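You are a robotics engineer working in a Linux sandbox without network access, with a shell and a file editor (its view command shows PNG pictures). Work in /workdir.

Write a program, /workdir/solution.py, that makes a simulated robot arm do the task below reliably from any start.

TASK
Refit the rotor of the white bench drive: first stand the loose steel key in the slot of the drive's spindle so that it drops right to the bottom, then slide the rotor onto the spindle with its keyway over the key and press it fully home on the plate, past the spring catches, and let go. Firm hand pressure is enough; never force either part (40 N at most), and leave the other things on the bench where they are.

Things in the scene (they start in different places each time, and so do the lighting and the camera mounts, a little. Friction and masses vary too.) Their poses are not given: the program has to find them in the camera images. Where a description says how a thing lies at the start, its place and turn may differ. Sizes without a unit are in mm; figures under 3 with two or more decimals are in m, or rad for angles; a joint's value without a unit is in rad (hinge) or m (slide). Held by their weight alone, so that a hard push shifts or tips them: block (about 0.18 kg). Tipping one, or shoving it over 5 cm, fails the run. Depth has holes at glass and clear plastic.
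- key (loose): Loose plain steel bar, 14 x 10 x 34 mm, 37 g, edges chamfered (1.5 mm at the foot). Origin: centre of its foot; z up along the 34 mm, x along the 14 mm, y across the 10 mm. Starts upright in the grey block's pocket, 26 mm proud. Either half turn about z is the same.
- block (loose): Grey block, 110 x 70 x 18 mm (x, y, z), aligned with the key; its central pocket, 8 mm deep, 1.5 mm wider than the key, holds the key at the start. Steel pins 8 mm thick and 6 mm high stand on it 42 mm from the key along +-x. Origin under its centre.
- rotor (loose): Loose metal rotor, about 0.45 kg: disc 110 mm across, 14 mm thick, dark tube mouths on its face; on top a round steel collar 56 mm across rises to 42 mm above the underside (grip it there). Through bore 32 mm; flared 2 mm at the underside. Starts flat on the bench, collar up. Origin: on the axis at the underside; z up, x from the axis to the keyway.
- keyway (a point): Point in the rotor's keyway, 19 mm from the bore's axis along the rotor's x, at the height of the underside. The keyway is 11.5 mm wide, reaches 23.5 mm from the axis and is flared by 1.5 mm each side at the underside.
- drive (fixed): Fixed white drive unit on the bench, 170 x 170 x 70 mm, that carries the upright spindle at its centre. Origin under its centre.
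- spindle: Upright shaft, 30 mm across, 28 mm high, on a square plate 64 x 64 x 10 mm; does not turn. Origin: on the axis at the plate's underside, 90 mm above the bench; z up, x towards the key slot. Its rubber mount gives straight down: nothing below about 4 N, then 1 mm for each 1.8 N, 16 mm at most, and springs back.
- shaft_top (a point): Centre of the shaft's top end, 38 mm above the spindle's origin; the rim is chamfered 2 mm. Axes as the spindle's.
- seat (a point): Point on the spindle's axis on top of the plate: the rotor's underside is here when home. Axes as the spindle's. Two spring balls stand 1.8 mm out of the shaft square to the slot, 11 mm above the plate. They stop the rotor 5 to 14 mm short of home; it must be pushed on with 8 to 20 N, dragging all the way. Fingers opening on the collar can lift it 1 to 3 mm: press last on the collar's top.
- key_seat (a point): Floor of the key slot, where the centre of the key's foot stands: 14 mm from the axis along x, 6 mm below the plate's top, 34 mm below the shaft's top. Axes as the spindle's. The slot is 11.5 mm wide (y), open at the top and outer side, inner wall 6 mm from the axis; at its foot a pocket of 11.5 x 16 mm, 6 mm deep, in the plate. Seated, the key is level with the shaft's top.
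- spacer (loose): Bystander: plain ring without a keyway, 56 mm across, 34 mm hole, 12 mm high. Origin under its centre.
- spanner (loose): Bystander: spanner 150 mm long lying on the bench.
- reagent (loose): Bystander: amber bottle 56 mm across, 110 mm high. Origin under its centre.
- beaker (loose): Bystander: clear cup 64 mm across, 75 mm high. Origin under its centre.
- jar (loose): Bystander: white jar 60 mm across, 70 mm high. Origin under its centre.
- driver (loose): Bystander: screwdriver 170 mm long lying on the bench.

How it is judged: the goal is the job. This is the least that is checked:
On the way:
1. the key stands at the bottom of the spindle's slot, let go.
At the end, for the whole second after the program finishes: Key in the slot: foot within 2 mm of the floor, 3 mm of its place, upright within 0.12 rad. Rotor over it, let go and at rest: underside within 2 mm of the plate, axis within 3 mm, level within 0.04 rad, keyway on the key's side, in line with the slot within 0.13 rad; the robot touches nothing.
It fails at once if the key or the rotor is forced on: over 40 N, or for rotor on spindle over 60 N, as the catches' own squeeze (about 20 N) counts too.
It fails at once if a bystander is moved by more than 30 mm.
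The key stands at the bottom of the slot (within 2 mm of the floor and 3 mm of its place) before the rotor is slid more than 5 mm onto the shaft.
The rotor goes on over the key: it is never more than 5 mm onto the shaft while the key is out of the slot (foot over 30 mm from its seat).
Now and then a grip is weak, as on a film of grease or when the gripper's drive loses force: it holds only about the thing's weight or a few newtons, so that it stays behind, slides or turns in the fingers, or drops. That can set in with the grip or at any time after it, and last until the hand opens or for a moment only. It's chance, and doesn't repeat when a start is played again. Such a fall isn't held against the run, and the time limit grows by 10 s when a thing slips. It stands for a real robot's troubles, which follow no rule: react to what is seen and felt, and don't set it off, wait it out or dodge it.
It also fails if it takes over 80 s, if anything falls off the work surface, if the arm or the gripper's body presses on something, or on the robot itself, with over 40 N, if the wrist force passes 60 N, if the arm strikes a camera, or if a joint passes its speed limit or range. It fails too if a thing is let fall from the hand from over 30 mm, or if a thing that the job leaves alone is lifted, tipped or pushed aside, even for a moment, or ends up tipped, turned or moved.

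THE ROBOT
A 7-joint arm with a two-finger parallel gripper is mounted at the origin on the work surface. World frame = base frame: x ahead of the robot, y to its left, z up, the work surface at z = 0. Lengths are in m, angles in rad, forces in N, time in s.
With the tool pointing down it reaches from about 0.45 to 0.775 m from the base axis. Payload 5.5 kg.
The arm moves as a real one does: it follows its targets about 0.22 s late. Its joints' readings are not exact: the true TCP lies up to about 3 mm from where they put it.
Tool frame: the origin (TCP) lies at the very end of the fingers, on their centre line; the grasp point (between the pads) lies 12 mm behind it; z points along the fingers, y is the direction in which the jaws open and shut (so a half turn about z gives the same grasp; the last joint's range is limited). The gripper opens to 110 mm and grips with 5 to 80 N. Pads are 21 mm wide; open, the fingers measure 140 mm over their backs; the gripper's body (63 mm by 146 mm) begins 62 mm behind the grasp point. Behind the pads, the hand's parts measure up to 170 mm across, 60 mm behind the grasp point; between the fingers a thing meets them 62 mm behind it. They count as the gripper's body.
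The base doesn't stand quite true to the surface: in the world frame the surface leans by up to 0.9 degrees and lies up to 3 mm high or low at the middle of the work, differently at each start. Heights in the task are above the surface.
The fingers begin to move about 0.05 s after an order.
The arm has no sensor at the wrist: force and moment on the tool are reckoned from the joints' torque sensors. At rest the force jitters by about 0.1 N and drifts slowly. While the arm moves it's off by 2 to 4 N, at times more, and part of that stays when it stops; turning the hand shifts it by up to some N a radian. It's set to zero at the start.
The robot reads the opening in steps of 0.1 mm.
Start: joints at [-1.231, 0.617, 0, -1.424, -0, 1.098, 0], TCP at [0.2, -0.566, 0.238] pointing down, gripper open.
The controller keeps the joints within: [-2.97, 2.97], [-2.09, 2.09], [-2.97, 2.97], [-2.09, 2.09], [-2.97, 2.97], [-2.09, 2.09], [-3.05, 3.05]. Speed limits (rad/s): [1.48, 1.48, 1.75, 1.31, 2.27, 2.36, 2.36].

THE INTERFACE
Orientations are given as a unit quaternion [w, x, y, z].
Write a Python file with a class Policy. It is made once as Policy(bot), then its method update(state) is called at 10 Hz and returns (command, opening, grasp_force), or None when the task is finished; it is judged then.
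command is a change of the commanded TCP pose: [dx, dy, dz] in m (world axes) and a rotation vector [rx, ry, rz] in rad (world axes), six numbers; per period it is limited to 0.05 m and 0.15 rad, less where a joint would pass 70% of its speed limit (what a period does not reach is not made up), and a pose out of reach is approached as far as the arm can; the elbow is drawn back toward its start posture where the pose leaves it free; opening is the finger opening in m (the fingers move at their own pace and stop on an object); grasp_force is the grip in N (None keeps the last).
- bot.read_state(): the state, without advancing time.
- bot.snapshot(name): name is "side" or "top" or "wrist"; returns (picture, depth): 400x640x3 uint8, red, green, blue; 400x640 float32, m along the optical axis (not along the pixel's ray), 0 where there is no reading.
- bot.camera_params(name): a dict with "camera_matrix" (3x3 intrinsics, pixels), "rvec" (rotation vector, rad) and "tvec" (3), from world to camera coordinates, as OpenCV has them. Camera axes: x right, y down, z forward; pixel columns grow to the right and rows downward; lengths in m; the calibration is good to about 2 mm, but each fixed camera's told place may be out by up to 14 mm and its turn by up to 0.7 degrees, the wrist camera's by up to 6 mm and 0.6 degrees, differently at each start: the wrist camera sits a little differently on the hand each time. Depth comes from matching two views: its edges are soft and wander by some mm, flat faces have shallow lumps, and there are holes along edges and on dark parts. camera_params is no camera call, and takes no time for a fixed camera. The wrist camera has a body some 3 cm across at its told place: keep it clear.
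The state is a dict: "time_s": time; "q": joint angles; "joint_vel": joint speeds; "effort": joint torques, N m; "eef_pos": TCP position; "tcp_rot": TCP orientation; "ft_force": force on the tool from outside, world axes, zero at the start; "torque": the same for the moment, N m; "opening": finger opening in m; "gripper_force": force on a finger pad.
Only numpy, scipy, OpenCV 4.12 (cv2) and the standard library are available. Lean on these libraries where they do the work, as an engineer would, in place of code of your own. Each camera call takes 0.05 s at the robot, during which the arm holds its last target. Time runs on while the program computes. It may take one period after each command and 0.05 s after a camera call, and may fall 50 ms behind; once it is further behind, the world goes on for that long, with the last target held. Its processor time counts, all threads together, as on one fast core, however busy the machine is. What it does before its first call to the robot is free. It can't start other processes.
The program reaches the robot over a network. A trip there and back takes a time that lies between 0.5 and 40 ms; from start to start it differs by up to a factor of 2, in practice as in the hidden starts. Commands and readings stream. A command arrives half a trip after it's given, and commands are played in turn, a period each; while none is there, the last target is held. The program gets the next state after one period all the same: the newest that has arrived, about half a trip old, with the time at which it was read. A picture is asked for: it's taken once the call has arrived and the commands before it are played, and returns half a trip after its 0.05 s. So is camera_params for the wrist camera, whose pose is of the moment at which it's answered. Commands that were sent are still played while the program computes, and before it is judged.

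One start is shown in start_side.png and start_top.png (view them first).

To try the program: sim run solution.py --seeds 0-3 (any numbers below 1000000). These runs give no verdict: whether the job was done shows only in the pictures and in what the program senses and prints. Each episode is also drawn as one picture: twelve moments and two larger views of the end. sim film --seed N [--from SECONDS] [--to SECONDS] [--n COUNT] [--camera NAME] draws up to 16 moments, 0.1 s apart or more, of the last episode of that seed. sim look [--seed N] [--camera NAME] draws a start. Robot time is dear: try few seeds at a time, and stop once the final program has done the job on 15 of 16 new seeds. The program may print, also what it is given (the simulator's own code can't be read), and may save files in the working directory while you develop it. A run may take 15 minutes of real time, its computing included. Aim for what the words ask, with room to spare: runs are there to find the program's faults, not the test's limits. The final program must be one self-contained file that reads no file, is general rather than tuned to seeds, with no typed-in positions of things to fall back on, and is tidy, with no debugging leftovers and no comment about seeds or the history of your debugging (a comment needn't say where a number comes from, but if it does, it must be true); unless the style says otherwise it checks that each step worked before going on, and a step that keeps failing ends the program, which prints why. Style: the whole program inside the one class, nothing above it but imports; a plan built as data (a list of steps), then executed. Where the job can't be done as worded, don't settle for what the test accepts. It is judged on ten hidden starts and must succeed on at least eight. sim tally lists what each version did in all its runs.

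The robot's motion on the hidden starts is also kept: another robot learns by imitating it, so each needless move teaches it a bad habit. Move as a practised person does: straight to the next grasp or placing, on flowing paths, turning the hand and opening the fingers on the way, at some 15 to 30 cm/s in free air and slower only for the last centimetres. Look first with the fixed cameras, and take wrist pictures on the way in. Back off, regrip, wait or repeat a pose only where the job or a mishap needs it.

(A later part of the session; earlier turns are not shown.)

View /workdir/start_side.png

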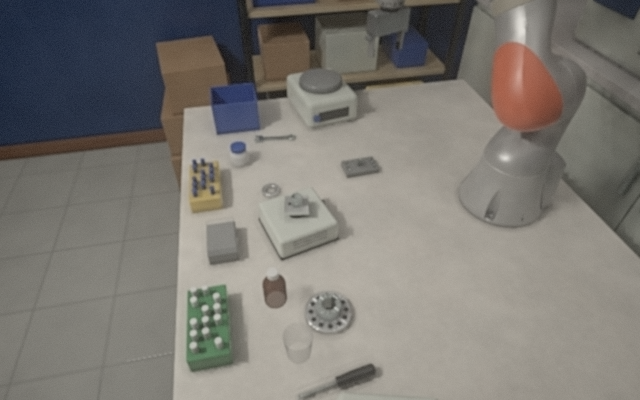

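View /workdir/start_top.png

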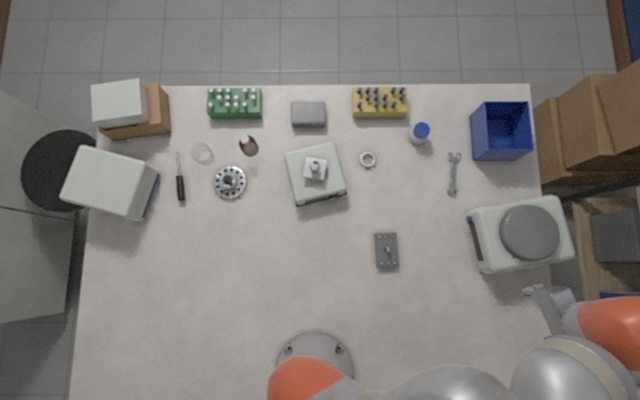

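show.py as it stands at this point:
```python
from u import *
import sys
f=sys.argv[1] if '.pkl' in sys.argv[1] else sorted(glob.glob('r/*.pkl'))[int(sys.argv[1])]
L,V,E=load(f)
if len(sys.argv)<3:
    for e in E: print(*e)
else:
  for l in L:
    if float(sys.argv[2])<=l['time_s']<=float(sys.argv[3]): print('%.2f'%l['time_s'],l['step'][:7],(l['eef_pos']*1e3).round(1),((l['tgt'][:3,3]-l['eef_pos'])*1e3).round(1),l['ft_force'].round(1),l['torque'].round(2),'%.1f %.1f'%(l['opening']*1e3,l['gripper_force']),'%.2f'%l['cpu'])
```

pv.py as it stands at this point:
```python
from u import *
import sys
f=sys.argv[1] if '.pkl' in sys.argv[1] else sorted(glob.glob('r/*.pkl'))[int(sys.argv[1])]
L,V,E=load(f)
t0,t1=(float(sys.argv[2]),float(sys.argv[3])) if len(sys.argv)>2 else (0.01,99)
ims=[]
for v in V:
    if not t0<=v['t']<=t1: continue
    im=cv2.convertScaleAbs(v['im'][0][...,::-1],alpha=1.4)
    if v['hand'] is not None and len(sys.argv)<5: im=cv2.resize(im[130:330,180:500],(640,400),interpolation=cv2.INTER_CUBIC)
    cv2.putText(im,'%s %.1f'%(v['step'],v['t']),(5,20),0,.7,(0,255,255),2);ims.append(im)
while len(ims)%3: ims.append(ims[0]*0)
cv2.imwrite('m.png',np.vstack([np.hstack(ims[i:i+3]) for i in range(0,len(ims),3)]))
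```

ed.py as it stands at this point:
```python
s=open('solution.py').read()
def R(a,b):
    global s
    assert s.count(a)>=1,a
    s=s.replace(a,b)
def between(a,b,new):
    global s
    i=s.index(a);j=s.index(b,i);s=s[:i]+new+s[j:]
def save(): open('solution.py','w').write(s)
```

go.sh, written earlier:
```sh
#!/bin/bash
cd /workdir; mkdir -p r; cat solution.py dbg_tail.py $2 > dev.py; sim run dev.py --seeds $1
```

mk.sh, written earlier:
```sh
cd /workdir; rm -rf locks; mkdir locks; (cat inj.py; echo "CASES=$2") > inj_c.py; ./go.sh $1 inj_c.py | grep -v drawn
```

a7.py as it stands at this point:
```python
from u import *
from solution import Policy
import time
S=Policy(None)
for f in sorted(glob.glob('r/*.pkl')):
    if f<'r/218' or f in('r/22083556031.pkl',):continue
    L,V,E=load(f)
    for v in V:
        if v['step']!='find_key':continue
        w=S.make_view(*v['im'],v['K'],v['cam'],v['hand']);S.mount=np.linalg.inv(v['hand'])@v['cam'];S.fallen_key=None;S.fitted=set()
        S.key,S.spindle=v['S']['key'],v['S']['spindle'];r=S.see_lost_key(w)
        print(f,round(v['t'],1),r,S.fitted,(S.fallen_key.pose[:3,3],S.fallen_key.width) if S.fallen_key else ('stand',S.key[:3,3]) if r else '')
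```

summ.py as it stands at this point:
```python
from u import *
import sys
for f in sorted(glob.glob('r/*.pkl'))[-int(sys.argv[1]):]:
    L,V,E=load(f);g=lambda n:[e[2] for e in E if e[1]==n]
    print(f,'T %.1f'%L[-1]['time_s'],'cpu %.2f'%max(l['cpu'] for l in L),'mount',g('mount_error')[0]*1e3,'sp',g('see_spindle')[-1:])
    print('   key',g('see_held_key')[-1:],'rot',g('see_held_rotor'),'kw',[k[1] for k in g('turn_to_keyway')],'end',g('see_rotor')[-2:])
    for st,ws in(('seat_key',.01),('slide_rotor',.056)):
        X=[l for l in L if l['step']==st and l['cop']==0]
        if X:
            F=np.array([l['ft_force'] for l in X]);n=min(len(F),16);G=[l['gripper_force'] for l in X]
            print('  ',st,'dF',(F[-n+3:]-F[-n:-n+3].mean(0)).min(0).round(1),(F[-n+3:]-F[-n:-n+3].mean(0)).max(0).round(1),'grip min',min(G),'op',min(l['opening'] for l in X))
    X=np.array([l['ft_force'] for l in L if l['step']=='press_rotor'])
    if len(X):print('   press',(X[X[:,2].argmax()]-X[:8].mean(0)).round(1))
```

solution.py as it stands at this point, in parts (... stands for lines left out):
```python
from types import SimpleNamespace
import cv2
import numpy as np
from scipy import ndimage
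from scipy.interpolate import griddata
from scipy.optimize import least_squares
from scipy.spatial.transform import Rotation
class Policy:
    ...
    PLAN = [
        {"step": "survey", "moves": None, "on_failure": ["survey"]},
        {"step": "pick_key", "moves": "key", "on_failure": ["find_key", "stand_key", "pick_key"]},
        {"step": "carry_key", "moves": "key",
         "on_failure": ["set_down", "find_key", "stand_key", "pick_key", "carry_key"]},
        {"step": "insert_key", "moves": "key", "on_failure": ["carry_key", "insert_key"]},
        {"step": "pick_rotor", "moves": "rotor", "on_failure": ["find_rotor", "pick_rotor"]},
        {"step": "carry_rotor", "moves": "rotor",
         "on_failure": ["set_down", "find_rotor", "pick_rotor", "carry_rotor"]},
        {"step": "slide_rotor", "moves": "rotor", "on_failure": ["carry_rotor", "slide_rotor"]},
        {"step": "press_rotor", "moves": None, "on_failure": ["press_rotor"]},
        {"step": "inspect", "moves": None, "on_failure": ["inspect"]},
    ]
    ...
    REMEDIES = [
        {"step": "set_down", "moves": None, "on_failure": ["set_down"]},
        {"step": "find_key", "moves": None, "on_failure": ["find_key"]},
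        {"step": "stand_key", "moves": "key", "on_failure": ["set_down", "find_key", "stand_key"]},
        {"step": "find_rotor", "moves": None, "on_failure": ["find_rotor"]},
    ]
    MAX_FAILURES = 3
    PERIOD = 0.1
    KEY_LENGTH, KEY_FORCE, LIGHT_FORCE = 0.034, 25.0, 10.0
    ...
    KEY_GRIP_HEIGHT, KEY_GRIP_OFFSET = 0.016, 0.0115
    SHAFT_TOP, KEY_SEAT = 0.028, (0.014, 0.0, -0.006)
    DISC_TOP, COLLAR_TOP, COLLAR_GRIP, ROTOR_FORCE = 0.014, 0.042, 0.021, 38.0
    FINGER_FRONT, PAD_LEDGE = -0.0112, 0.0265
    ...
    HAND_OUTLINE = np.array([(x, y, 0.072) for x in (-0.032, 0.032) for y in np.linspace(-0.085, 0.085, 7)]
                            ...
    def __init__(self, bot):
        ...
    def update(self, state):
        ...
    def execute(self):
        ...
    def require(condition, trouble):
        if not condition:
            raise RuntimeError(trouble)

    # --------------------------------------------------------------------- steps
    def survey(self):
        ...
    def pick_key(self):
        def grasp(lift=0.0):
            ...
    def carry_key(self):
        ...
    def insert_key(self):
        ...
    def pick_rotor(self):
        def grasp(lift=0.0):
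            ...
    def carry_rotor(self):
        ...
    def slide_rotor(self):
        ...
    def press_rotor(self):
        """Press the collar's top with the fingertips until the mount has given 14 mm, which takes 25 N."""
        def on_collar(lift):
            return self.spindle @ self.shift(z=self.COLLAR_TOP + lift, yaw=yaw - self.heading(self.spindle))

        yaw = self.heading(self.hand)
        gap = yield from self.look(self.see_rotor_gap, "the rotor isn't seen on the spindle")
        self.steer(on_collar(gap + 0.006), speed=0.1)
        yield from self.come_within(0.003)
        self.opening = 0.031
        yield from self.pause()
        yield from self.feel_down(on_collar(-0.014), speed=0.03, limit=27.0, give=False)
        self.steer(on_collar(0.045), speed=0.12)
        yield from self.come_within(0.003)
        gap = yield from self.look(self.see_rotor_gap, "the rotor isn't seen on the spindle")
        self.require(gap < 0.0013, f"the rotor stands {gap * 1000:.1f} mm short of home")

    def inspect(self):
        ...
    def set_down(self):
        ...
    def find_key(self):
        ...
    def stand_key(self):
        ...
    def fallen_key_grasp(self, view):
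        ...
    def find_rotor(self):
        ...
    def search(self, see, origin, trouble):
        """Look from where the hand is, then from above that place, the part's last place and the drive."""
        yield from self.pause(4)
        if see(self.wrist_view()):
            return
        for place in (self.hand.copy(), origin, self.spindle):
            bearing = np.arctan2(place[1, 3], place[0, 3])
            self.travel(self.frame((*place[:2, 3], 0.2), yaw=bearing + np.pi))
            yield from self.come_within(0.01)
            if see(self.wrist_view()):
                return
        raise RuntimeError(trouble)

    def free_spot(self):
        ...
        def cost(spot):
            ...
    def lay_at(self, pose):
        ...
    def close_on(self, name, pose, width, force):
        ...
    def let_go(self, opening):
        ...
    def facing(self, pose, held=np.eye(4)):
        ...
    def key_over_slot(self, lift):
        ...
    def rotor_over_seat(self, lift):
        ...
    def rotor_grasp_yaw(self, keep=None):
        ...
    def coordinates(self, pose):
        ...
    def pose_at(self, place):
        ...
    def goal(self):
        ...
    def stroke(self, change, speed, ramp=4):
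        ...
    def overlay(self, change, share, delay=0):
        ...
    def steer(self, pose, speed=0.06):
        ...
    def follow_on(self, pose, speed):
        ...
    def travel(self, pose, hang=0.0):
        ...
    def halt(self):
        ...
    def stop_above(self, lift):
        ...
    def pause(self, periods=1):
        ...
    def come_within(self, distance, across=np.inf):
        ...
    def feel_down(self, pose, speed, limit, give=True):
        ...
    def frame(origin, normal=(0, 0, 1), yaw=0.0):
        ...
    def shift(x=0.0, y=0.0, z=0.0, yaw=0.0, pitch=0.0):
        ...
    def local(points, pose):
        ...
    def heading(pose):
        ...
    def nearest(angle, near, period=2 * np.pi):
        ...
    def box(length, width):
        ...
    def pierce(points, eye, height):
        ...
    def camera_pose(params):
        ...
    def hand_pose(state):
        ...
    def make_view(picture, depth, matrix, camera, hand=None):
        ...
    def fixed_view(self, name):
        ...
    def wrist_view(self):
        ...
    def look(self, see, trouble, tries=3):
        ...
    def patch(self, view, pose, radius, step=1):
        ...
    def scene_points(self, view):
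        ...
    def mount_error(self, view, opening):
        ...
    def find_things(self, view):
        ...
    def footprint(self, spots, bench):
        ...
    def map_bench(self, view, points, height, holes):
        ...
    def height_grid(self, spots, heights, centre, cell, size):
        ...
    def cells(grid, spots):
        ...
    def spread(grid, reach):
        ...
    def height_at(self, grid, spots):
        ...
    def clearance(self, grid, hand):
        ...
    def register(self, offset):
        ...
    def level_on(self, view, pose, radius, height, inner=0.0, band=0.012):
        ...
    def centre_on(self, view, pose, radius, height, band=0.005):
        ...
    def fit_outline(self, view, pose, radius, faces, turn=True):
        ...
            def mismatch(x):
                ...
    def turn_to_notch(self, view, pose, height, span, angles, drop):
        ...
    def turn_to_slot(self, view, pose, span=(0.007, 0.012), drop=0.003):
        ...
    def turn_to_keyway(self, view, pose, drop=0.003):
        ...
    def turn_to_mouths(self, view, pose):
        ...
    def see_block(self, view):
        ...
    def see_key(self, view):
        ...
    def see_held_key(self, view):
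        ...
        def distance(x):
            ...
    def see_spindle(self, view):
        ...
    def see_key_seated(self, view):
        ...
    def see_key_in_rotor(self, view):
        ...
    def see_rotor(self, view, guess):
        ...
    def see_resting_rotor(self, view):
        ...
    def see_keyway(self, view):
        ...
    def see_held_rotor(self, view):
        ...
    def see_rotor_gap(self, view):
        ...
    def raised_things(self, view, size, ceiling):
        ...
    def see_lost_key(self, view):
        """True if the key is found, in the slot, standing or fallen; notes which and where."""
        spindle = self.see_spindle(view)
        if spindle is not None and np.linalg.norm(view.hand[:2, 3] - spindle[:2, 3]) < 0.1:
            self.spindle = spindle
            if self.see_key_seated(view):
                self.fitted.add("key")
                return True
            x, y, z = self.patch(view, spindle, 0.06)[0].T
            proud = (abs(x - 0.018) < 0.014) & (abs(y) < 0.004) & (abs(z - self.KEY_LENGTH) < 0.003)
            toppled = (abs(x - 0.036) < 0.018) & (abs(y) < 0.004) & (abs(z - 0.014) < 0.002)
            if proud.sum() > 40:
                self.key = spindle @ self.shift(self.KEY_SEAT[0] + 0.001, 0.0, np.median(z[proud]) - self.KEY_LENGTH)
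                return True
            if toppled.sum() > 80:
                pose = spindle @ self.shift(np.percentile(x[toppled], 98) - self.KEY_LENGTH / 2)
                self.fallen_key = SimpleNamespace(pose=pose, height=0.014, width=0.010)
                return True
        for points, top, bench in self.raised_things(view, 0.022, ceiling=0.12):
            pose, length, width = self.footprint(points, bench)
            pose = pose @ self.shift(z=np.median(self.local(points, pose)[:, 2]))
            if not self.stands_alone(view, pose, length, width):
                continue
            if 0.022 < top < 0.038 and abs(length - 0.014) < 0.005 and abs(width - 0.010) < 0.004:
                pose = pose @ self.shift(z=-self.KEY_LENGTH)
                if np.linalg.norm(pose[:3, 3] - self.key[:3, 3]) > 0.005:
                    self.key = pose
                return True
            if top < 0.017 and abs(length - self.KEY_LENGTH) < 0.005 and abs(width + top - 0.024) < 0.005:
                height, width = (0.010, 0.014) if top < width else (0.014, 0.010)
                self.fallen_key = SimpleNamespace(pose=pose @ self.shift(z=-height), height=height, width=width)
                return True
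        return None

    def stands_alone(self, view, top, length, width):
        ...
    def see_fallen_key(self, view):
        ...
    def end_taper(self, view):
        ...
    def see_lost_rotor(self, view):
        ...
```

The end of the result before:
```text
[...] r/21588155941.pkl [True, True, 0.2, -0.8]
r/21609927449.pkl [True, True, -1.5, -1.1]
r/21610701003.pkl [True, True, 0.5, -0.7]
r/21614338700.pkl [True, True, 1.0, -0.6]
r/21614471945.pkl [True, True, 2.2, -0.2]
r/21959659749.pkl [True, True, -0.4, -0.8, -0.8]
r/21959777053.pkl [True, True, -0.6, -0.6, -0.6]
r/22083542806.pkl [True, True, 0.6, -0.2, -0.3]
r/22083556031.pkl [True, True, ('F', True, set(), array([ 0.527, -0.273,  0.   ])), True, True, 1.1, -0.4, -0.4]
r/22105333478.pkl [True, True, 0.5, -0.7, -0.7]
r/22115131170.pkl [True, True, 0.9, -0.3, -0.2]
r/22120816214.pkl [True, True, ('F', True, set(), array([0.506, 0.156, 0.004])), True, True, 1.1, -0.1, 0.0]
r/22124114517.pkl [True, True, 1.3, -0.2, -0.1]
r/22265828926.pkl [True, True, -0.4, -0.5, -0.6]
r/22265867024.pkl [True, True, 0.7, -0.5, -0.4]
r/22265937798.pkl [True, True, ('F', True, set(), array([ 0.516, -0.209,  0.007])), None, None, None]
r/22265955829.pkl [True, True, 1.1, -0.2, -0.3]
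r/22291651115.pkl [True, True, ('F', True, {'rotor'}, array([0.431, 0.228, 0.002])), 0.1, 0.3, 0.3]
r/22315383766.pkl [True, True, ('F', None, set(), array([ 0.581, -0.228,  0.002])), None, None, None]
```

```bash
cd /workdir; sed -i 's/gap < 0.0013/gap < 0.001/' solution.py; bash mk.sh 23 "[('carry_rotor',9,3,.004)]" ; bash mk.sh 27 "[('carry_rotor',13,3,.004)]";  bash mk.sh 24 "[('keyoff',0,0,(.004,0,0))]"; bash mk.sh 26 "[('carry_key',12,2,.004)]"; bash mk.sh 18 "[('insert_key',0,2,.004)]"
```

```text
seed 23: ran (26.19 s, 0.11 s of it while the program computed)
  peaks (forces smoothed over 0.04 s; joint_speed as a share of its limit): {'wrist_N': 23.18, 'joint_speed': 0.32}
  printed:
    /workdir/r/22401877842.pkl
    inject ('carry_rotor', 9, 3, 0.004)
    14.8 s: carry_rotor failed: the rotor slipped out of the fingers
    24.8 s: the rotor is home over the key.
1 run
seed 27: ran (30.22 s, 0.24 s of it while the program computed)
  peaks (forces smoothed over 0.04 s; joint_speed as a share of its limit): {'wrist_N': 23.46, 'joint_speed': 0.43}
  printed:
    /workdir/r/22434808161.pkl
    inject ('carry_rotor', 13, 3, 0.004)
    15.4 s: carry_rotor failed: the rotor slipped out of the fingers
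    28.8 s: the rotor is home over the key.
1 run
seed 24: ran (22.81 s)
  peaks (forces smoothed over 0.04 s; joint_speed as a share of its limit): {'wrist_N': 23.59, 'joint_speed': 0.33}
  printed:
    /workdir/r/22474266035.pkl
    inject ('keyoff', 0, 0, (0.004, 0, 0))
    7.2 s: insert_key failed: the key catches on the spindle
    21.4 s: the rotor is home over the key.
1 run
seed 26: stopped at 14.00 s: the force at the wrist passed 60 N (14.0 s, 0.29 s of it while the program computed)
  peaks (forces smoothed over 0.04 s; joint_speed as a share of its limit): {'wrist_N': 90.86, 'joint_speed': 0.44}
  printed:
    /workdir/r/22502573291.pkl
    inject ('carry_key', 12, 2, 0.004)
    7.9 s: carry_key failed: the key slipped out of the fingers
    10.8 s: stand_key failed: the fallen key lies where the fingers can't get at it
    11.6 s: stand_key failed: the fallen key lies where the fingers can't get at it
1 run
seed 18: ran (32.54 s, 1.0 s of it while the program computed)
  peaks (forces smoothed over 0.04 s; joint_speed as a share of its limit): {'wrist_N': 3.11, 'joint_speed': 0.32}
  printed:
    /workdir/r/22521659410.pkl
    inject ('insert_key', 0, 2, 0.004)
    9.3 s: insert_key failed: the key slipped out of the fingers
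    9.3 s: carry_key failed: the key isn't in the hand
    15.3 s: find_key failed: the key isn't seen anywhere
    20.6 s: find_key failed: the key isn't seen anywhere
    25.8 s: find_key failed: the key isn't seen anywhere
    31.1 s: find_key failed: the key isn't seen anywhere
    Giving up: find_key keeps failing.
1 run
```

```bash
cd /workdir; python3 show.py r/22502573291.pkl | grep -v turn_|tail -22;python3 show.py r/22502573291.pkl 11.5 15;  python3 pv.py r/22502573291.pkl 8 15 f; cp m.png m1.png; python3 pv.py r/22521659410.pkl 9 13 f;python3 -c "
import cv2,numpy as np
cv2.imwrite('m.png',np.vstack([cv2.imread(x) for x in('m1.png','m.png')]))"
```

View /workdir/m.png

```text
7.86 set_down
7.86 find_key
8.26 see_spindle ([506.5, 30.0, 99.5], -13.8, [7.0, 2.0])
8.26 see_key_seated None
8.26 see_lost_key None
9.09 see_spindle ([505.9, 29.9, 99.6], -13.6, [9.0, 3.0])
9.09 see_key_seated None
9.09 see_lost_key True
9.09 stand_key
10.82 see_fallen_key ([529.6, 143.3, -1.2], 138.3, [8.0, 4.0])
10.82 set_down
10.82 find_key
11.28 see_spindle ([505.9, 30.0, 98.9], -13.7, [3.0, 1.0])
11.28 see_lost_key True
11.28 stand_key
11.62 see_fallen_key ([529.7, 143.4, -1.3], 137.6, [4.0, 1.0])
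11.62 set_down
11.62 find_key
12.07 see_spindle ([505.9, 29.9, 98.9], -13.7, [3.0, 2.0])
12.07 see_lost_key True
12.07 stand_key
12.07 pick_key
11.52 stand_k [529.9 143.5  84.9] [-0.   0.4  0. ] [0.2 0.9 0.5] [ 0.03 -0.16  0.19] 34.0 0.0 0.00
11.62 find_ke [529.9 143.6  84.9] [0.  0.3 0. ] [0.1 0.7 0.7] [ 0.01 -0.12  0.14] 34.0 0.0 0.03
11.78 find_ke [529.9 143.8  84.9] [0.  0.1 0. ] [-0.4  0.   0. ] [0.   0.03 0.02] 34.0 0.0 0.00
11.88 find_ke [529.9 143.8  84.9] [-0.   0.1  0. ] [-0.  -0.2 -0.4] [ 0.01  0.11 -0.03] 34.0 0.0 0.00
11.97 find_ke [529.9 143.9  84.9] [0. 0. 0.] [ 0.1 -0.1 -0.4] [ 0.01  0.08 -0.01] 34.0 0.0 0.00
12.07 pick_ke [529.9 143.9  84.9] [-0.6 -0.1  4.4] [ 0.2 -0.2 -0.6] [ 0.02  0.1  -0.01] 34.0 0.0 0.07
12.30 pick_ke [529.9 143.9  85. ] [-2.8 -0.5 17.3] [ 0.2  0.2 -1.2] [0.05 0.14 0.04] 34.0 0.0 0.00
12.40 pick_ke [529.6 143.8  86.6] [-7.6 -1.5 28.8] [ 0.6  0.8 -2.8] [0.11 0.26 0.19] 34.0 0.0 0.00
12.50 pick_ke [528.6 143.7  92.5] [-14.4  -2.9  27.2] [ 1.1  0.7 -3. ] [0.12 0.35 0.16] 34.0 0.0 0.00
12.60 pick_ke [526.  143.2 102.1] [-21.4  -4.3  17.6] [ 1.2  0.5 -0.3] [0.06 0.09 0.13] 34.0 0.0 0.00
12.70 pick_ke [521.2 142.3 110.8] [-26.7  -5.4   8.9] [0.8 1.7 0.2] [0.11 0.12 0.36] 34.0 0.0 0.00
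12.80 pick_ke [514.2 140.8 115.8] [-29.7  -6.    3.9] [ 1.2  0.6 -0.2] [0.02 0.13 0.07] 34.0 0.0 0.00
12.90 pick_ke [505.5 139.  118. ] [-31.1  -6.3   1.7] [ 1.1  0.9 -0.1] [ 0.03 -0.02  0.12] 34.0 0.0 0.00
13.00 pick_ke [496. 137. 119.] [-31.7  -6.5   0.8] [ 1.8  0.8 -2.2] [-0.05  0.4   0.11] 34.0 0.0 0.00
13.10 pick_ke [486.2 135.  119.4] [-32.   -6.6   0.4] [ 1.5  1.5 -0.3] [0.05 0.01 0.19] 34.0 0.0 0.00
13.20 pick_ke [476.2 132.9 119.5] [-32.   -6.7  -1. ] [ 1.   1.7 -0.9] [0.01 0.12 0.26] 34.0 0.0 0.00
13.30 pick_ke [466.2 130.8 119.6] [-32.1  -6.8  -5.9] [ 1.4  2.6 -1. ] [0.01 0.08 0.25] 34.0 0.0 0.00
13.40 pick_ke [456.2 128.7 119.1] [-32.1  -6.9 -15.1] [0.9 0.3 0. ] [-0.07  0.05 -0.05] 34.0 0.0 0.00
13.50 pick_ke [446.2 126.5 116.9] [-31.6  -6.8 -26.2] [ 1.3  1.7 -0.3] [-0.08  0.11  0.02] 34.0 0.0 0.00
13.60 pick_ke [436.2 124.2 111.6] [-29.4  -6.3 -35.3] [1.2 1.6 0.1] [-0.04  0.03  0.  ] 34.0 0.0 0.00
13.70 pick_ke [426.5 121.9 102.7] [-24.7  -5.1 -39.6] [-0.7  0.9 -0.2] [-0.1   0.1   0.15] 34.0 0.0 0.00
13.80 pick_ke [417.6 119.7  91. ] [-18.1  -3.5 -37.6] [0.1 1.  0.3] [ 0.05 -0.02 -0.02] 34.0 0.0 0.00
13.90 pick_ke [410.2 118.1  78.3] [-11.3  -2.  -29.7] [ 0.1  1.1 -0.2] [ 0.1  -0.02 -0.01] 34.0 0.0 0.00
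```

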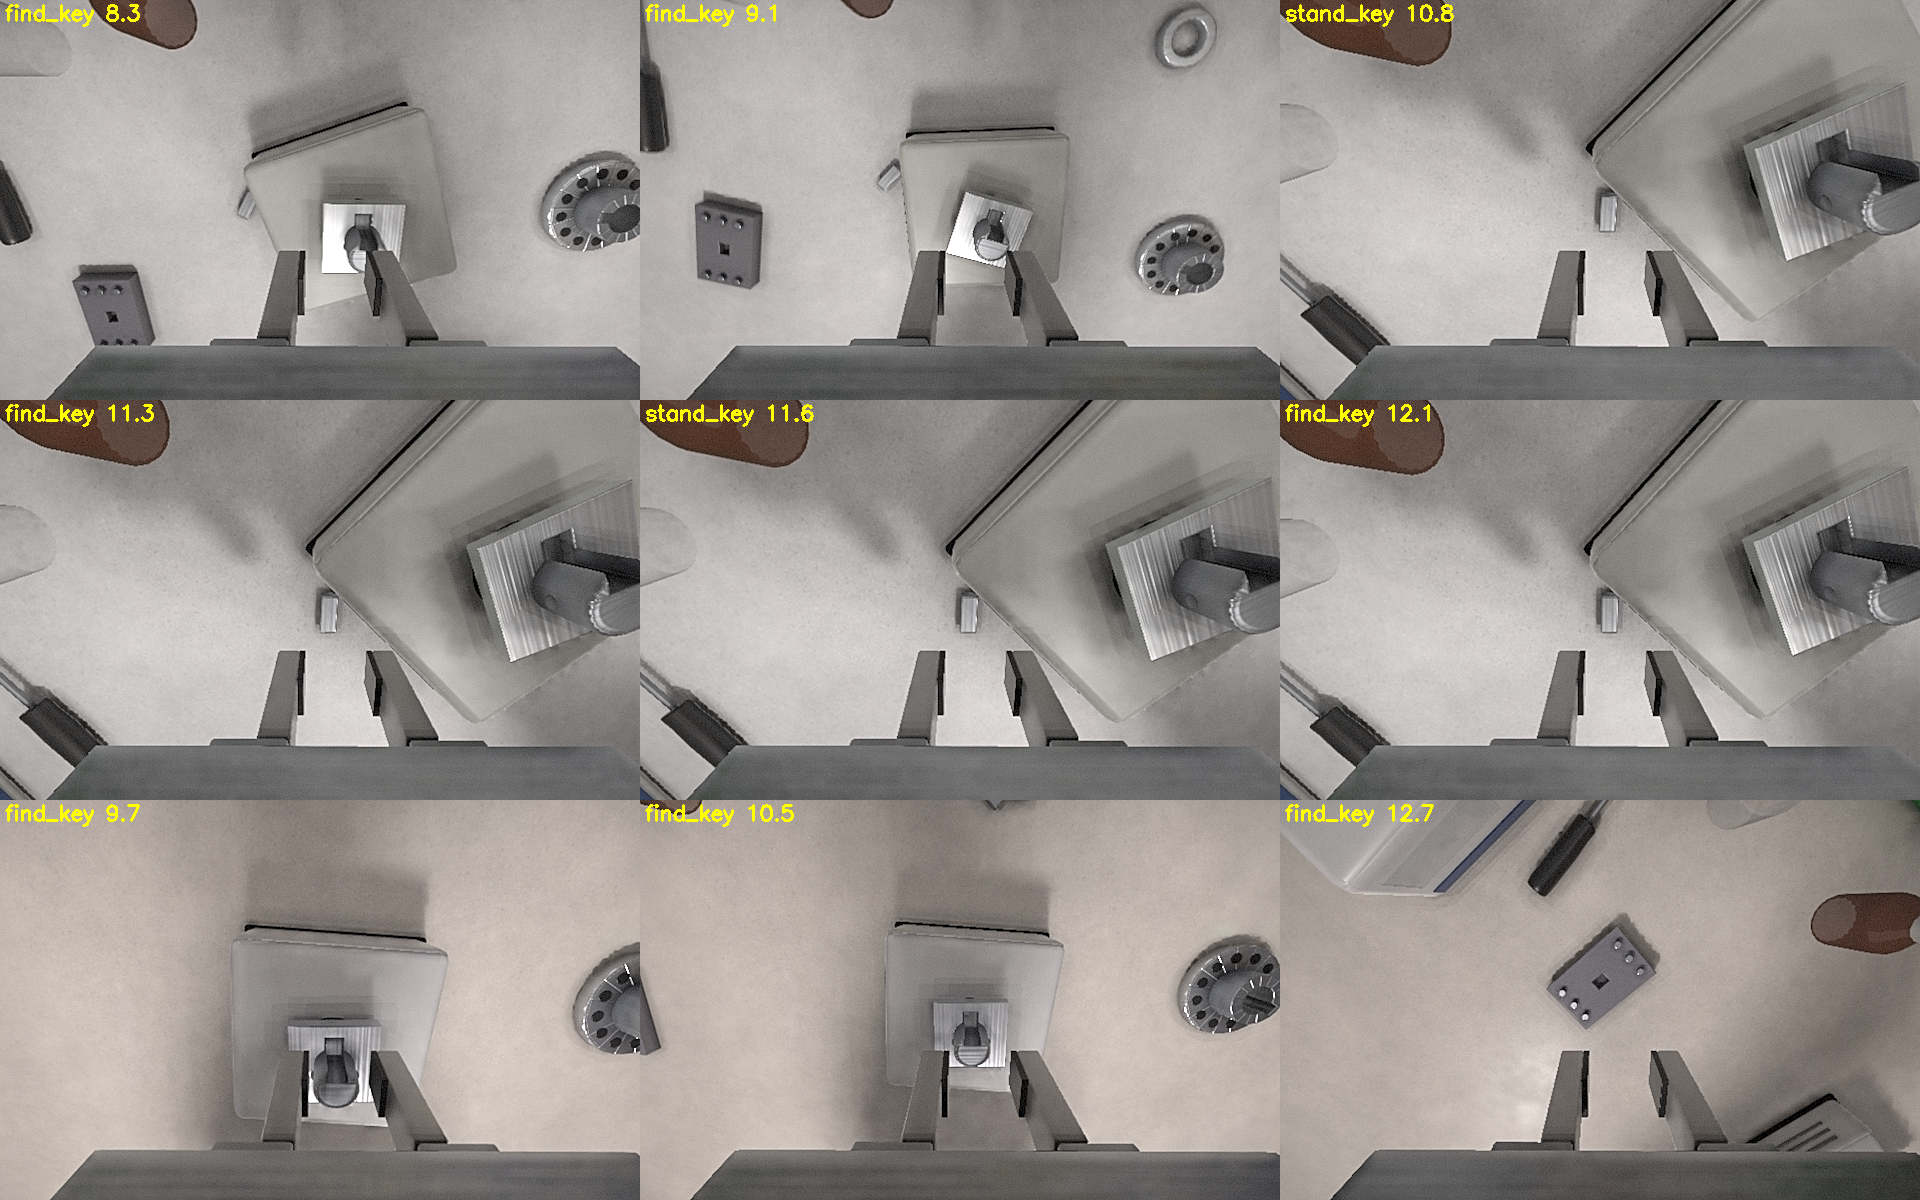

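```bash
cd /workdir; python3 - <<'E'
from ed import R,between,save
R('''                pose = pose @ self.shift(z=-self.KEY_LENGTH)
                if np.linalg.norm(pose[:3, 3] - self.key[:3, 3]) > 0.005:
                    self.key = pose
                return True
''','''                pose = pose @ self.shift(z=-self.KEY_LENGTH)
                moved = np.linalg.norm(pose[:3, 3] - self.key[:3, 3])
                mapped = self.height_at(self.spread(self.map, 0.01), np.array(complex(*pose[:2, 3])))
                if moved < 0.03 or mapped < self.local(pose[:3, 3], bench)[2] + 0.01:
                    self.key = self.key if moved < 0.005 else pose
                    return True
''')
between('        """Look from where the hand is','        raise RuntimeError(trouble)\n\n    def free_spot','''        """Look from where the hand is, from above that place, round the drive, and where the part was."""
        yield from self.pause(4)
        if see(self.wrist_view()):
            return
        for place, turn in ((self.hand, 0.0), (self.spindle, 0.0), (self.spindle, 2.1), (self.spindle, -2.1),
                            (origin, 0.0)):
            bearing = np.arctan2(place[1, 3], place[0, 3])
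            self.travel(self.frame((*place[:2, 3], 0.2), yaw=bearing + np.pi + turn))
            yield from self.come_within(0.01)
            if see(self.wrist_view()):
                return
''')
save()
E
sed -i "s/S.key,S.spindle=v\['S'\]\['key'\],v\['S'\]\['spindle'\];/S.find_things(S.make_view(*V[0]['im'],V[0]['K'],V[0]['cam']));S.key,S.spindle=v['S']['key'],v['S']['spindle'];/" a7.py; python3 a7.py | grep -v None; sim film --seed 18 --from 8.8 --to 10.3 --n 8 --camera top
```

```text
r/21834980287.pkl 7.3 True set() (array([0.4605, 0.2231, 0.0051]), 0.014)
r/21834980288.pkl 7.5 True set() (array([ 0.5407,  0.245 , -0.004 ]), 0.014)
r/21834980351.pkl 7.3 True set() (array([0.5433, 0.2883, 0.0008]), 0.014)
r/21834980351.pkl 8.6 True set() (array([0.5432, 0.2876, 0.0003]), 0.014)
r/21834980485.pkl 9.5 True set() (array([0.4031, 0.2314, 0.0033]), 0.014)
r/21959659748.pkl 7.0 True set() (array([ 0.6054,  0.0876, -0.0008]), 0.014)
r/21959659749.pkl 7.3 True set() (array([0.5596, 0.2603, 0.0022]), 0.014)
r/21959699358.pkl 7.6 True set() (array([0.4668, 0.2029, 0.0037]), 0.014)
r/21959699358.pkl 10.2 True set() (array([0.4687, 0.2024, 0.0028]), 0.014)
r/21959699358.pkl 10.9 True set() (array([0.4686, 0.2022, 0.0028]), 0.014)
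r/21959699358.pkl 12.5 True set() (array([0.469 , 0.203 , 0.0029]), 0.014)
r/21959777053.pkl 7.8 True set() (array([ 0.5258,  0.2773, -0.0006]), 0.014)
r/22083542806.pkl 4.8 True set() ('stand', array([ 0.6281, -0.2244,  0.0127]))
r/22083610113.pkl 9.8 True set() (array([ 0.4749, -0.072 ,  0.1023]), 0.01)
r/22083610113.pkl 10.6 True set() (array([ 0.4748, -0.0719,  0.1027]), 0.01)
r/22083610113.pkl 15.2 True set() (array([ 0.4741, -0.0721,  0.1025]), 0.01)
r/22083610113.pkl 15.8 True set() (array([ 0.474 , -0.0721,  0.1025]), 0.01)
r/22083610113.pkl 15.8 True set() (array([ 0.4743, -0.0721,  0.1024]), 0.01)
r/22083610113.pkl 20.5 True set() (array([ 0.4743, -0.0722,  0.1025]), 0.01)
r/22083610113.pkl 21.0 True set() (array([ 0.4741, -0.0719,  0.1025]), 0.01)
r/22083610113.pkl 21.0 True set() (array([ 0.4739, -0.0719,  0.1025]), 0.01)
r/22083610113.pkl 25.8 True set() (array([ 0.4738, -0.072 ,  0.1025]), 0.01)
r/22083610113.pkl 26.3 True set() (array([ 0.4741, -0.0719,  0.1025]), 0.01)
r/22083610113.pkl 26.3 True set() (array([ 0.4743, -0.0717,  0.1025]), 0.01)
r/22083610113.pkl 31.1 True set() (array([ 0.4743, -0.0721,  0.1025]), 0.01)
r/22083631879.pkl 8.0 True set() (array([ 0.5291, -0.0054,  0.102 ]), 0.01)
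r/22083631879.pkl 9.0 True set() (array([ 0.5279, -0.0052,  0.1026]), 0.01)
r/22083631879.pkl 9.0 True set() (array([ 0.5284, -0.005 ,  0.1025]), 0.01)
r/22083631879.pkl 9.6 True set() (array([ 0.5277, -0.0054,  0.1023]), 0.01)
r/22083631879.pkl 10.0 True set() (array([ 0.5286, -0.0051,  0.1023]), 0.01)
r/22083631879.pkl 10.0 True set() (array([ 0.5284, -0.0051,  0.1024]), 0.01)
r/22083631879.pkl 10.6 True set() (array([ 0.5283, -0.005 ,  0.1024]), 0.01)
r/22083631879.pkl 10.6 True set() (array([ 0.5281, -0.0052,  0.1024]), 0.01)
r/22083631879.pkl 11.2 True set() (array([ 0.5284, -0.0051,  0.1023]), 0.01)
r/22083631879.pkl 11.2 True set() (array([ 0.5283, -0.0051,  0.1024]), 0.01)
r/22083631879.pkl 11.2 True set() (array([ 0.5279, -0.0054,  0.1024]), 0.01)
r/22083631879.pkl 11.2 True set() (array([ 0.528 , -0.0053,  0.1024]), 0.01)
r/22083631879.pkl 12.0 True set() (array([ 0.5281, -0.0052,  0.1023]), 0.01)
r/22083631879.pkl 12.0 True set() (array([ 0.5279, -0.0053,  0.1023]), 0.01)
r/22083631879.pkl 12.5 True set() (array([ 0.5282, -0.0049,  0.1024]), 0.01)
r/22083631879.pkl 12.5 True set() (array([ 0.5286, -0.005 ,  0.1024]), 0.01)
r/22105333478.pkl 10.7 True set() ('stand', array([ 0.606 , -0.028 ,  0.0986]))
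r/22124114517.pkl 11.8 True set() ('stand', array([0.2432, 0.3787, 0.0045]))
r/22265867024.pkl 9.3 True {'key'} ('stand', array([0.5423, 0.325 , 0.0079]))
r/22265955829.pkl 5.6 True set() (array([ 0.6229, -0.0929,  0.0039]), 0.014)
r/22291250783.pkl 8.1 True set() ('stand', array([ 0.5325, -0.1143,  0.0997]))
r/22291250783.pkl 10.1 True set() ('stand', array([ 0.5328, -0.1144,  0.0995]))
r/22291250783.pkl 12.2 True set() ('stand', array([ 0.5328, -0.1143,  0.0996]))
r/22291250783.pkl 14.3 True set() ('stand', array([ 0.533 , -0.1144,  0.0996]))
r/22293321869.pkl 11.0 True set() (array([ 0.5249,  0.1422, -0.0012]), 0.014)
r/22293321869.pkl 16.5 True set() (array([ 0.5279,  0.1432, -0.001 ]), 0.014)
r/22502573291.pkl 9.1 True set() (array([ 0.5292,  0.1432, -0.0009]), 0.014)
r/22502573291.pkl 11.3 True set() (array([ 0.5296,  0.1438, -0.0013]), 0.014)
picture: /workdir/pics/part_0_18.png
```

View /workdir/pics/part_0_18.png

```bash
cd /workdir; ./go.sh 100-107 | grep -v drawn; sed -i "s/('seat_key',.01)/('insert_key',.01)/; s/g('see_rotor')\[-2:\]/np.round(g('see_rotor_gap'),4)/; s/=='press_rotor'/=='press_rotor'/" summ.py; python3 summ.py 8
```

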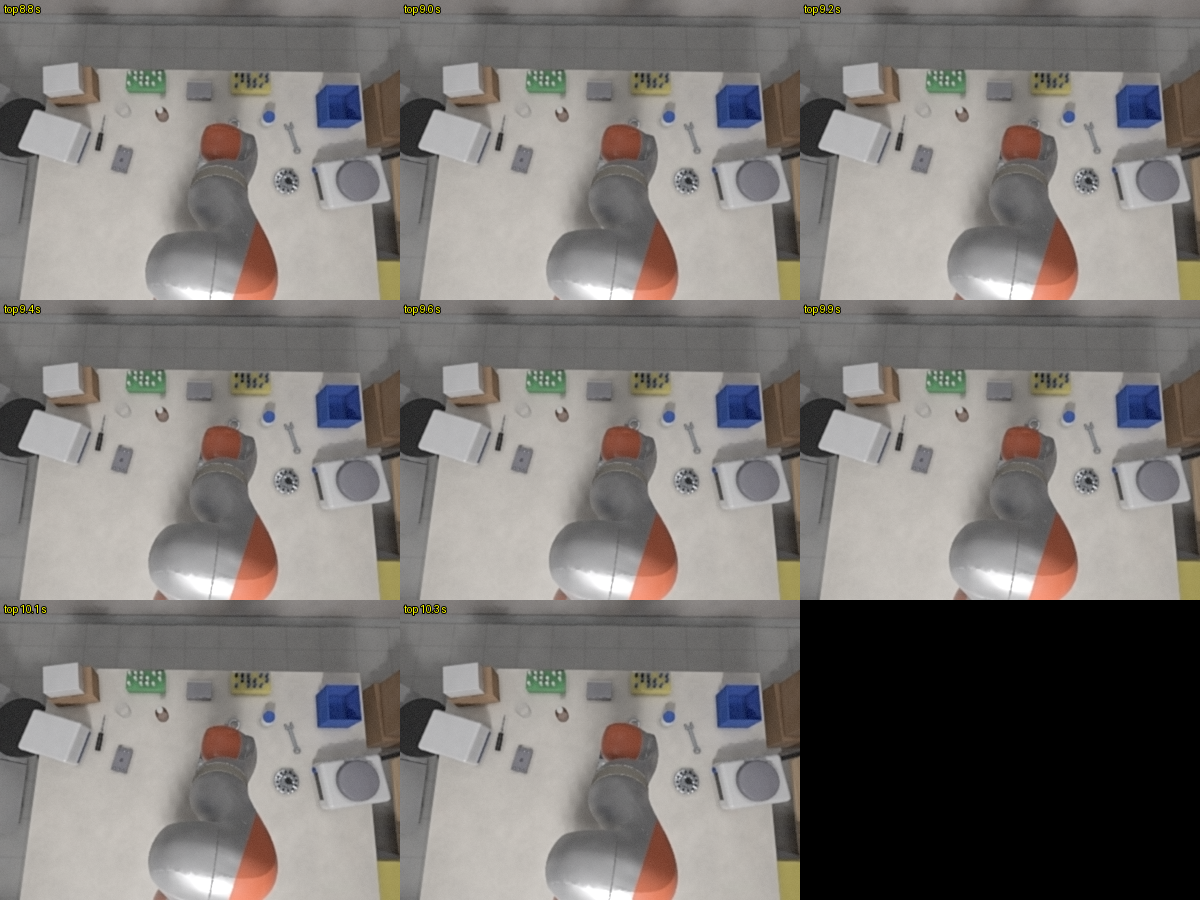

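```text
seed 100: ran (19.98 s)
  peaks (forces smoothed over 0.04 s; joint_speed as a share of its limit): {'wrist_N': 25.03, 'joint_speed': 0.42}
  printed:
    /workdir/r/22608490967.pkl
    18.6 s: the rotor is home over the key.
seed 101: ran (19.99 s)
  peaks (forces smoothed over 0.04 s; joint_speed as a share of its limit): {'wrist_N': 24.37, 'joint_speed': 0.3}
  printed:
    /workdir/r/22608823867.pkl
    18.6 s: the rotor is home over the key.
seed 102: ran (22.61 s)
  peaks (forces smoothed over 0.04 s; joint_speed as a share of its limit): {'wrist_N': 23.45, 'joint_speed': 0.5}
  printed:
    /workdir/r/22608520312.pkl
    21.2 s: the rotor is home over the key.
seed 103: ran (23.48 s)
  peaks (forces smoothed over 0.04 s; joint_speed as a share of its limit): {'wrist_N': 24.64, 'joint_speed': 0.51}
  printed:
    /workdir/r/22608805652.pkl
    22.1 s: the rotor is home over the key.
seed 104: ran (19.68 s)
  peaks (forces smoothed over 0.04 s; joint_speed as a share of its limit): {'wrist_N': 23.82, 'joint_speed': 0.45}
  printed:
    /workdir/r/22637929215.pkl
    18.3 s: the rotor is home over the key.
seed 105: ran (23.27 s)
  peaks (forces smoothed over 0.04 s; joint_speed as a share of its limit): {'wrist_N': 23.5, 'joint_speed': 0.35}
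  printed:
    /workdir/r/22639600974.pkl
    21.9 s: the rotor is home over the key.
seed 106: ran (20.77 s)
  peaks (forces smoothed over 0.04 s; joint_speed as a share of its limit): {'wrist_N': 22.17, 'joint_speed': 0.52}
  printed:
    /workdir/r/22640140638.pkl
    19.4 s: the rotor is home over the key.
seed 107: ran (19.67 s)
  peaks (forces smoothed over 0.04 s; joint_speed as a share of its limit): {'wrist_N': 23.05, 'joint_speed': 0.49}
  printed:
    /workdir/r/22642207913.pkl
    18.3 s: the rotor is home over the key.
8 run
r/22608490967.pkl T 18.6 cpu 0.10 mount [3.5679 0.0266 1.2126] sp [([612.9, 27.1, 100.2], 9.4, [8.0, 8.0])]
   key [([11.5, 0.0, -16.0], 0.0, [-2.0, 0.0])] rot [([-0.3, 0.2, -20.3], -62.6, [-1.0, -1.0])] kw [155.2, 149.2, 13.7] end [0.0031 0.0003]
   insert_key dF [-1.  -0.7 -1.1] [0.7 1.4 1.2] grip min 24.99205106345471 op 0.009680000000000001
   slide_rotor dF [-0.5 -1.3  0.6] [2.  2.4 7. ] grip min 37.99455977627076 op 0.055220000000000005
   press [-6.1  0.2 25.6]
r/22608520312.pkl T 21.2 cpu 0.09 mount [-2.3972 -0.1552 -4.7611] sp [([513.9, 37.3, 99.9], -2.9, [1.0, -1.0])]
   key [([11.3, 0.0, -15.8], 0.0, [10.0, 0.0])] rot [([-0.0, 0.1, -21.2], -62.8, [-4.0, -1.0])] kw [138.7, 144.7, 0.2] end [-0.0008 -0.0008]
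   insert_key dF [-0.5 -1.2 -0.7] [1.1 0.8 0.4] grip min 24.996756668260787 op 0.009680000000000001
   slide_rotor dF [-0.2  0.   0.1] [1.4 6.6 6.3] grip min 37.9913406050764 op 0.05511
   press [-4.5 -0.6 24.3]
r/22608805652.pkl T 22.1 cpu 0.10 mount [2.3416 3.3625 0.4644] sp [([601.8, -6.3, 99.4], 18.3, [-3.0, 6.0])]
   key [([11.1, 0.0, -16.2], 0.0, [17.0, 0.0])] rot [([-0.2, 0.1, -21.3], -125.7, [-1.0, -1.0])] kw [128.9, 134.9, 20.6] end [ 0.0025 -0.0001]
   insert_key dF [-0.6 -0.9 -2. ] [0.9 1.6 0.5] grip min 24.99934292969556 op 0.009680000000000001
   slide_rotor dF [-0.2 -1.8  0.5] [3.5 2.1 6.9] grip min 37.998280392203014 op 0.055220000000000005
   press [-5.8  1.1 24.8]
r/22608823867.pkl T 18.6 cpu 0.09 mount [2.2567 1.1992 2.4039] sp [([496.5, -84.0, 98.8], -5.2, [-9.0, 9.0])]
   key [([11.3, 0.0, -15.1], 0.0, [3.0, 0.0])] rot [([-0.3, 0.1, -21.0], -156.9, [1.0, -1.0])] kw [171.8, 78.8, -2.3] end [ 0.0006 -0.0003]
   insert_key dF [-0.4 -0.8 -1.1] [2.  0.5 0.5] grip min 24.997631907463074 op 0.009680000000000001
   slide_rotor dF [-0.8 -1.  -0.6] [4.1 1.1 8. ] grip min 37.99854978919029 op 0.055330000000000004
   press [-5.8  2.1 25.4]
r/22637929215.pkl T 18.3 cpu 0.06 mount [ 2.4577 -0.9648  2.4052] sp [([650.4, 79.1, 100.9], -16.7, [7.0, 1.0])]
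   key [([11.4, 0.0, -16.2], 0.0, [12.0, 0.0])] rot [([-0.4, 0.1, -20.6], -127.3, [-1.0, -1.0])] kw [-93.9, 59.1, -12.6] end [ 0.0015 -0.0001]
   insert_key dF [-0.9 -1.5 -1.4] [0.8 0.7 1.1] grip min 24.988828394562006 op 0.00957
   slide_rotor dF [-1.1 -1.9  0.2] [1.2 0.4 6.4] grip min 37.99340285360813 op 0.055330000000000004
   press [-5.7 -0.6 23.9]
r/22639600974.pkl T 21.9 cpu 0.09 mount [-1.4489  5.9495  1.0211] sp [([623.4, 62.2, 104.0], 2.9, [7.0, 3.0])]
   key [([11.6, 0.0, -15.9], 0.0, [15.0, 0.0])] rot [([-0.0, -0.0, -21.1], 78.5, [-1.0, -0.0])] kw [89.0, -49.0, -0.1] end [ 0.0003 -0.0005]
   insert_key dF [-0.4 -1.4 -0.1] [0.9 0.9 2.1] grip min 24.997804981976515 op 0.00957
   slide_rotor dF [-0.8 -1.  -0.2] [0.6 1.4 5.7] grip min 37.990933558903635 op 0.055330000000000004
   press [-5.6 -0.9 23.6]
r/22640140638.pkl T 19.4 cpu 0.06 mount [-0.7663  1.3849  2.5709] sp [([672.4, -163.4, 101.4], -19.5, [-10.0, -10.0])]
   key [([11.9, 0.0, -16.1], 0.0, [-16.0, 0.0])] rot [([-0.7, 0.1, -20.6], 59.8, [-2.0, 1.0])] kw [-113.3, -113.3, -24.6] end [-0.0005 -0.001 ]
   insert_key dF [-1.  -0.6 -2. ] [1.2 1.  0.4] grip min 24.995942604728043 op 0.00957
   slide_rotor dF [-2.  -2.  -0.8] [1.7 0.9 5.5] grip min 37.989646932837786 op 0.055220000000000005
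   press [-5.2  1.7 23.7]
r/22642207913.pkl T 18.3 cpu 0.07 mount [-0.4543  2.0536 -0.7282] sp [([519.3, 37.2, 100.8], 34.7, [5.0, 1.0])]
   key [([12.0, 0.0, -16.0], 0.0, [11.0, 0.0])] rot [([0.3, 0.2, -21.6], 98.8, [-1.0, -1.0])] kw [-47.6, -47.6, 32.3] end [-0.0014 -0.0008]
   insert_key dF [-1.6 -1.9 -1.1] [0.8 1.2 0.8] grip min 24.976947666727938 op 0.00957
   slide_rotor dF [-1.2 -1.3 -0.3] [1.1 0.7 5.5] grip min 37.98295968219463 op 0.055330000000000004
   press [-4.5 -1.2 24.1]
```

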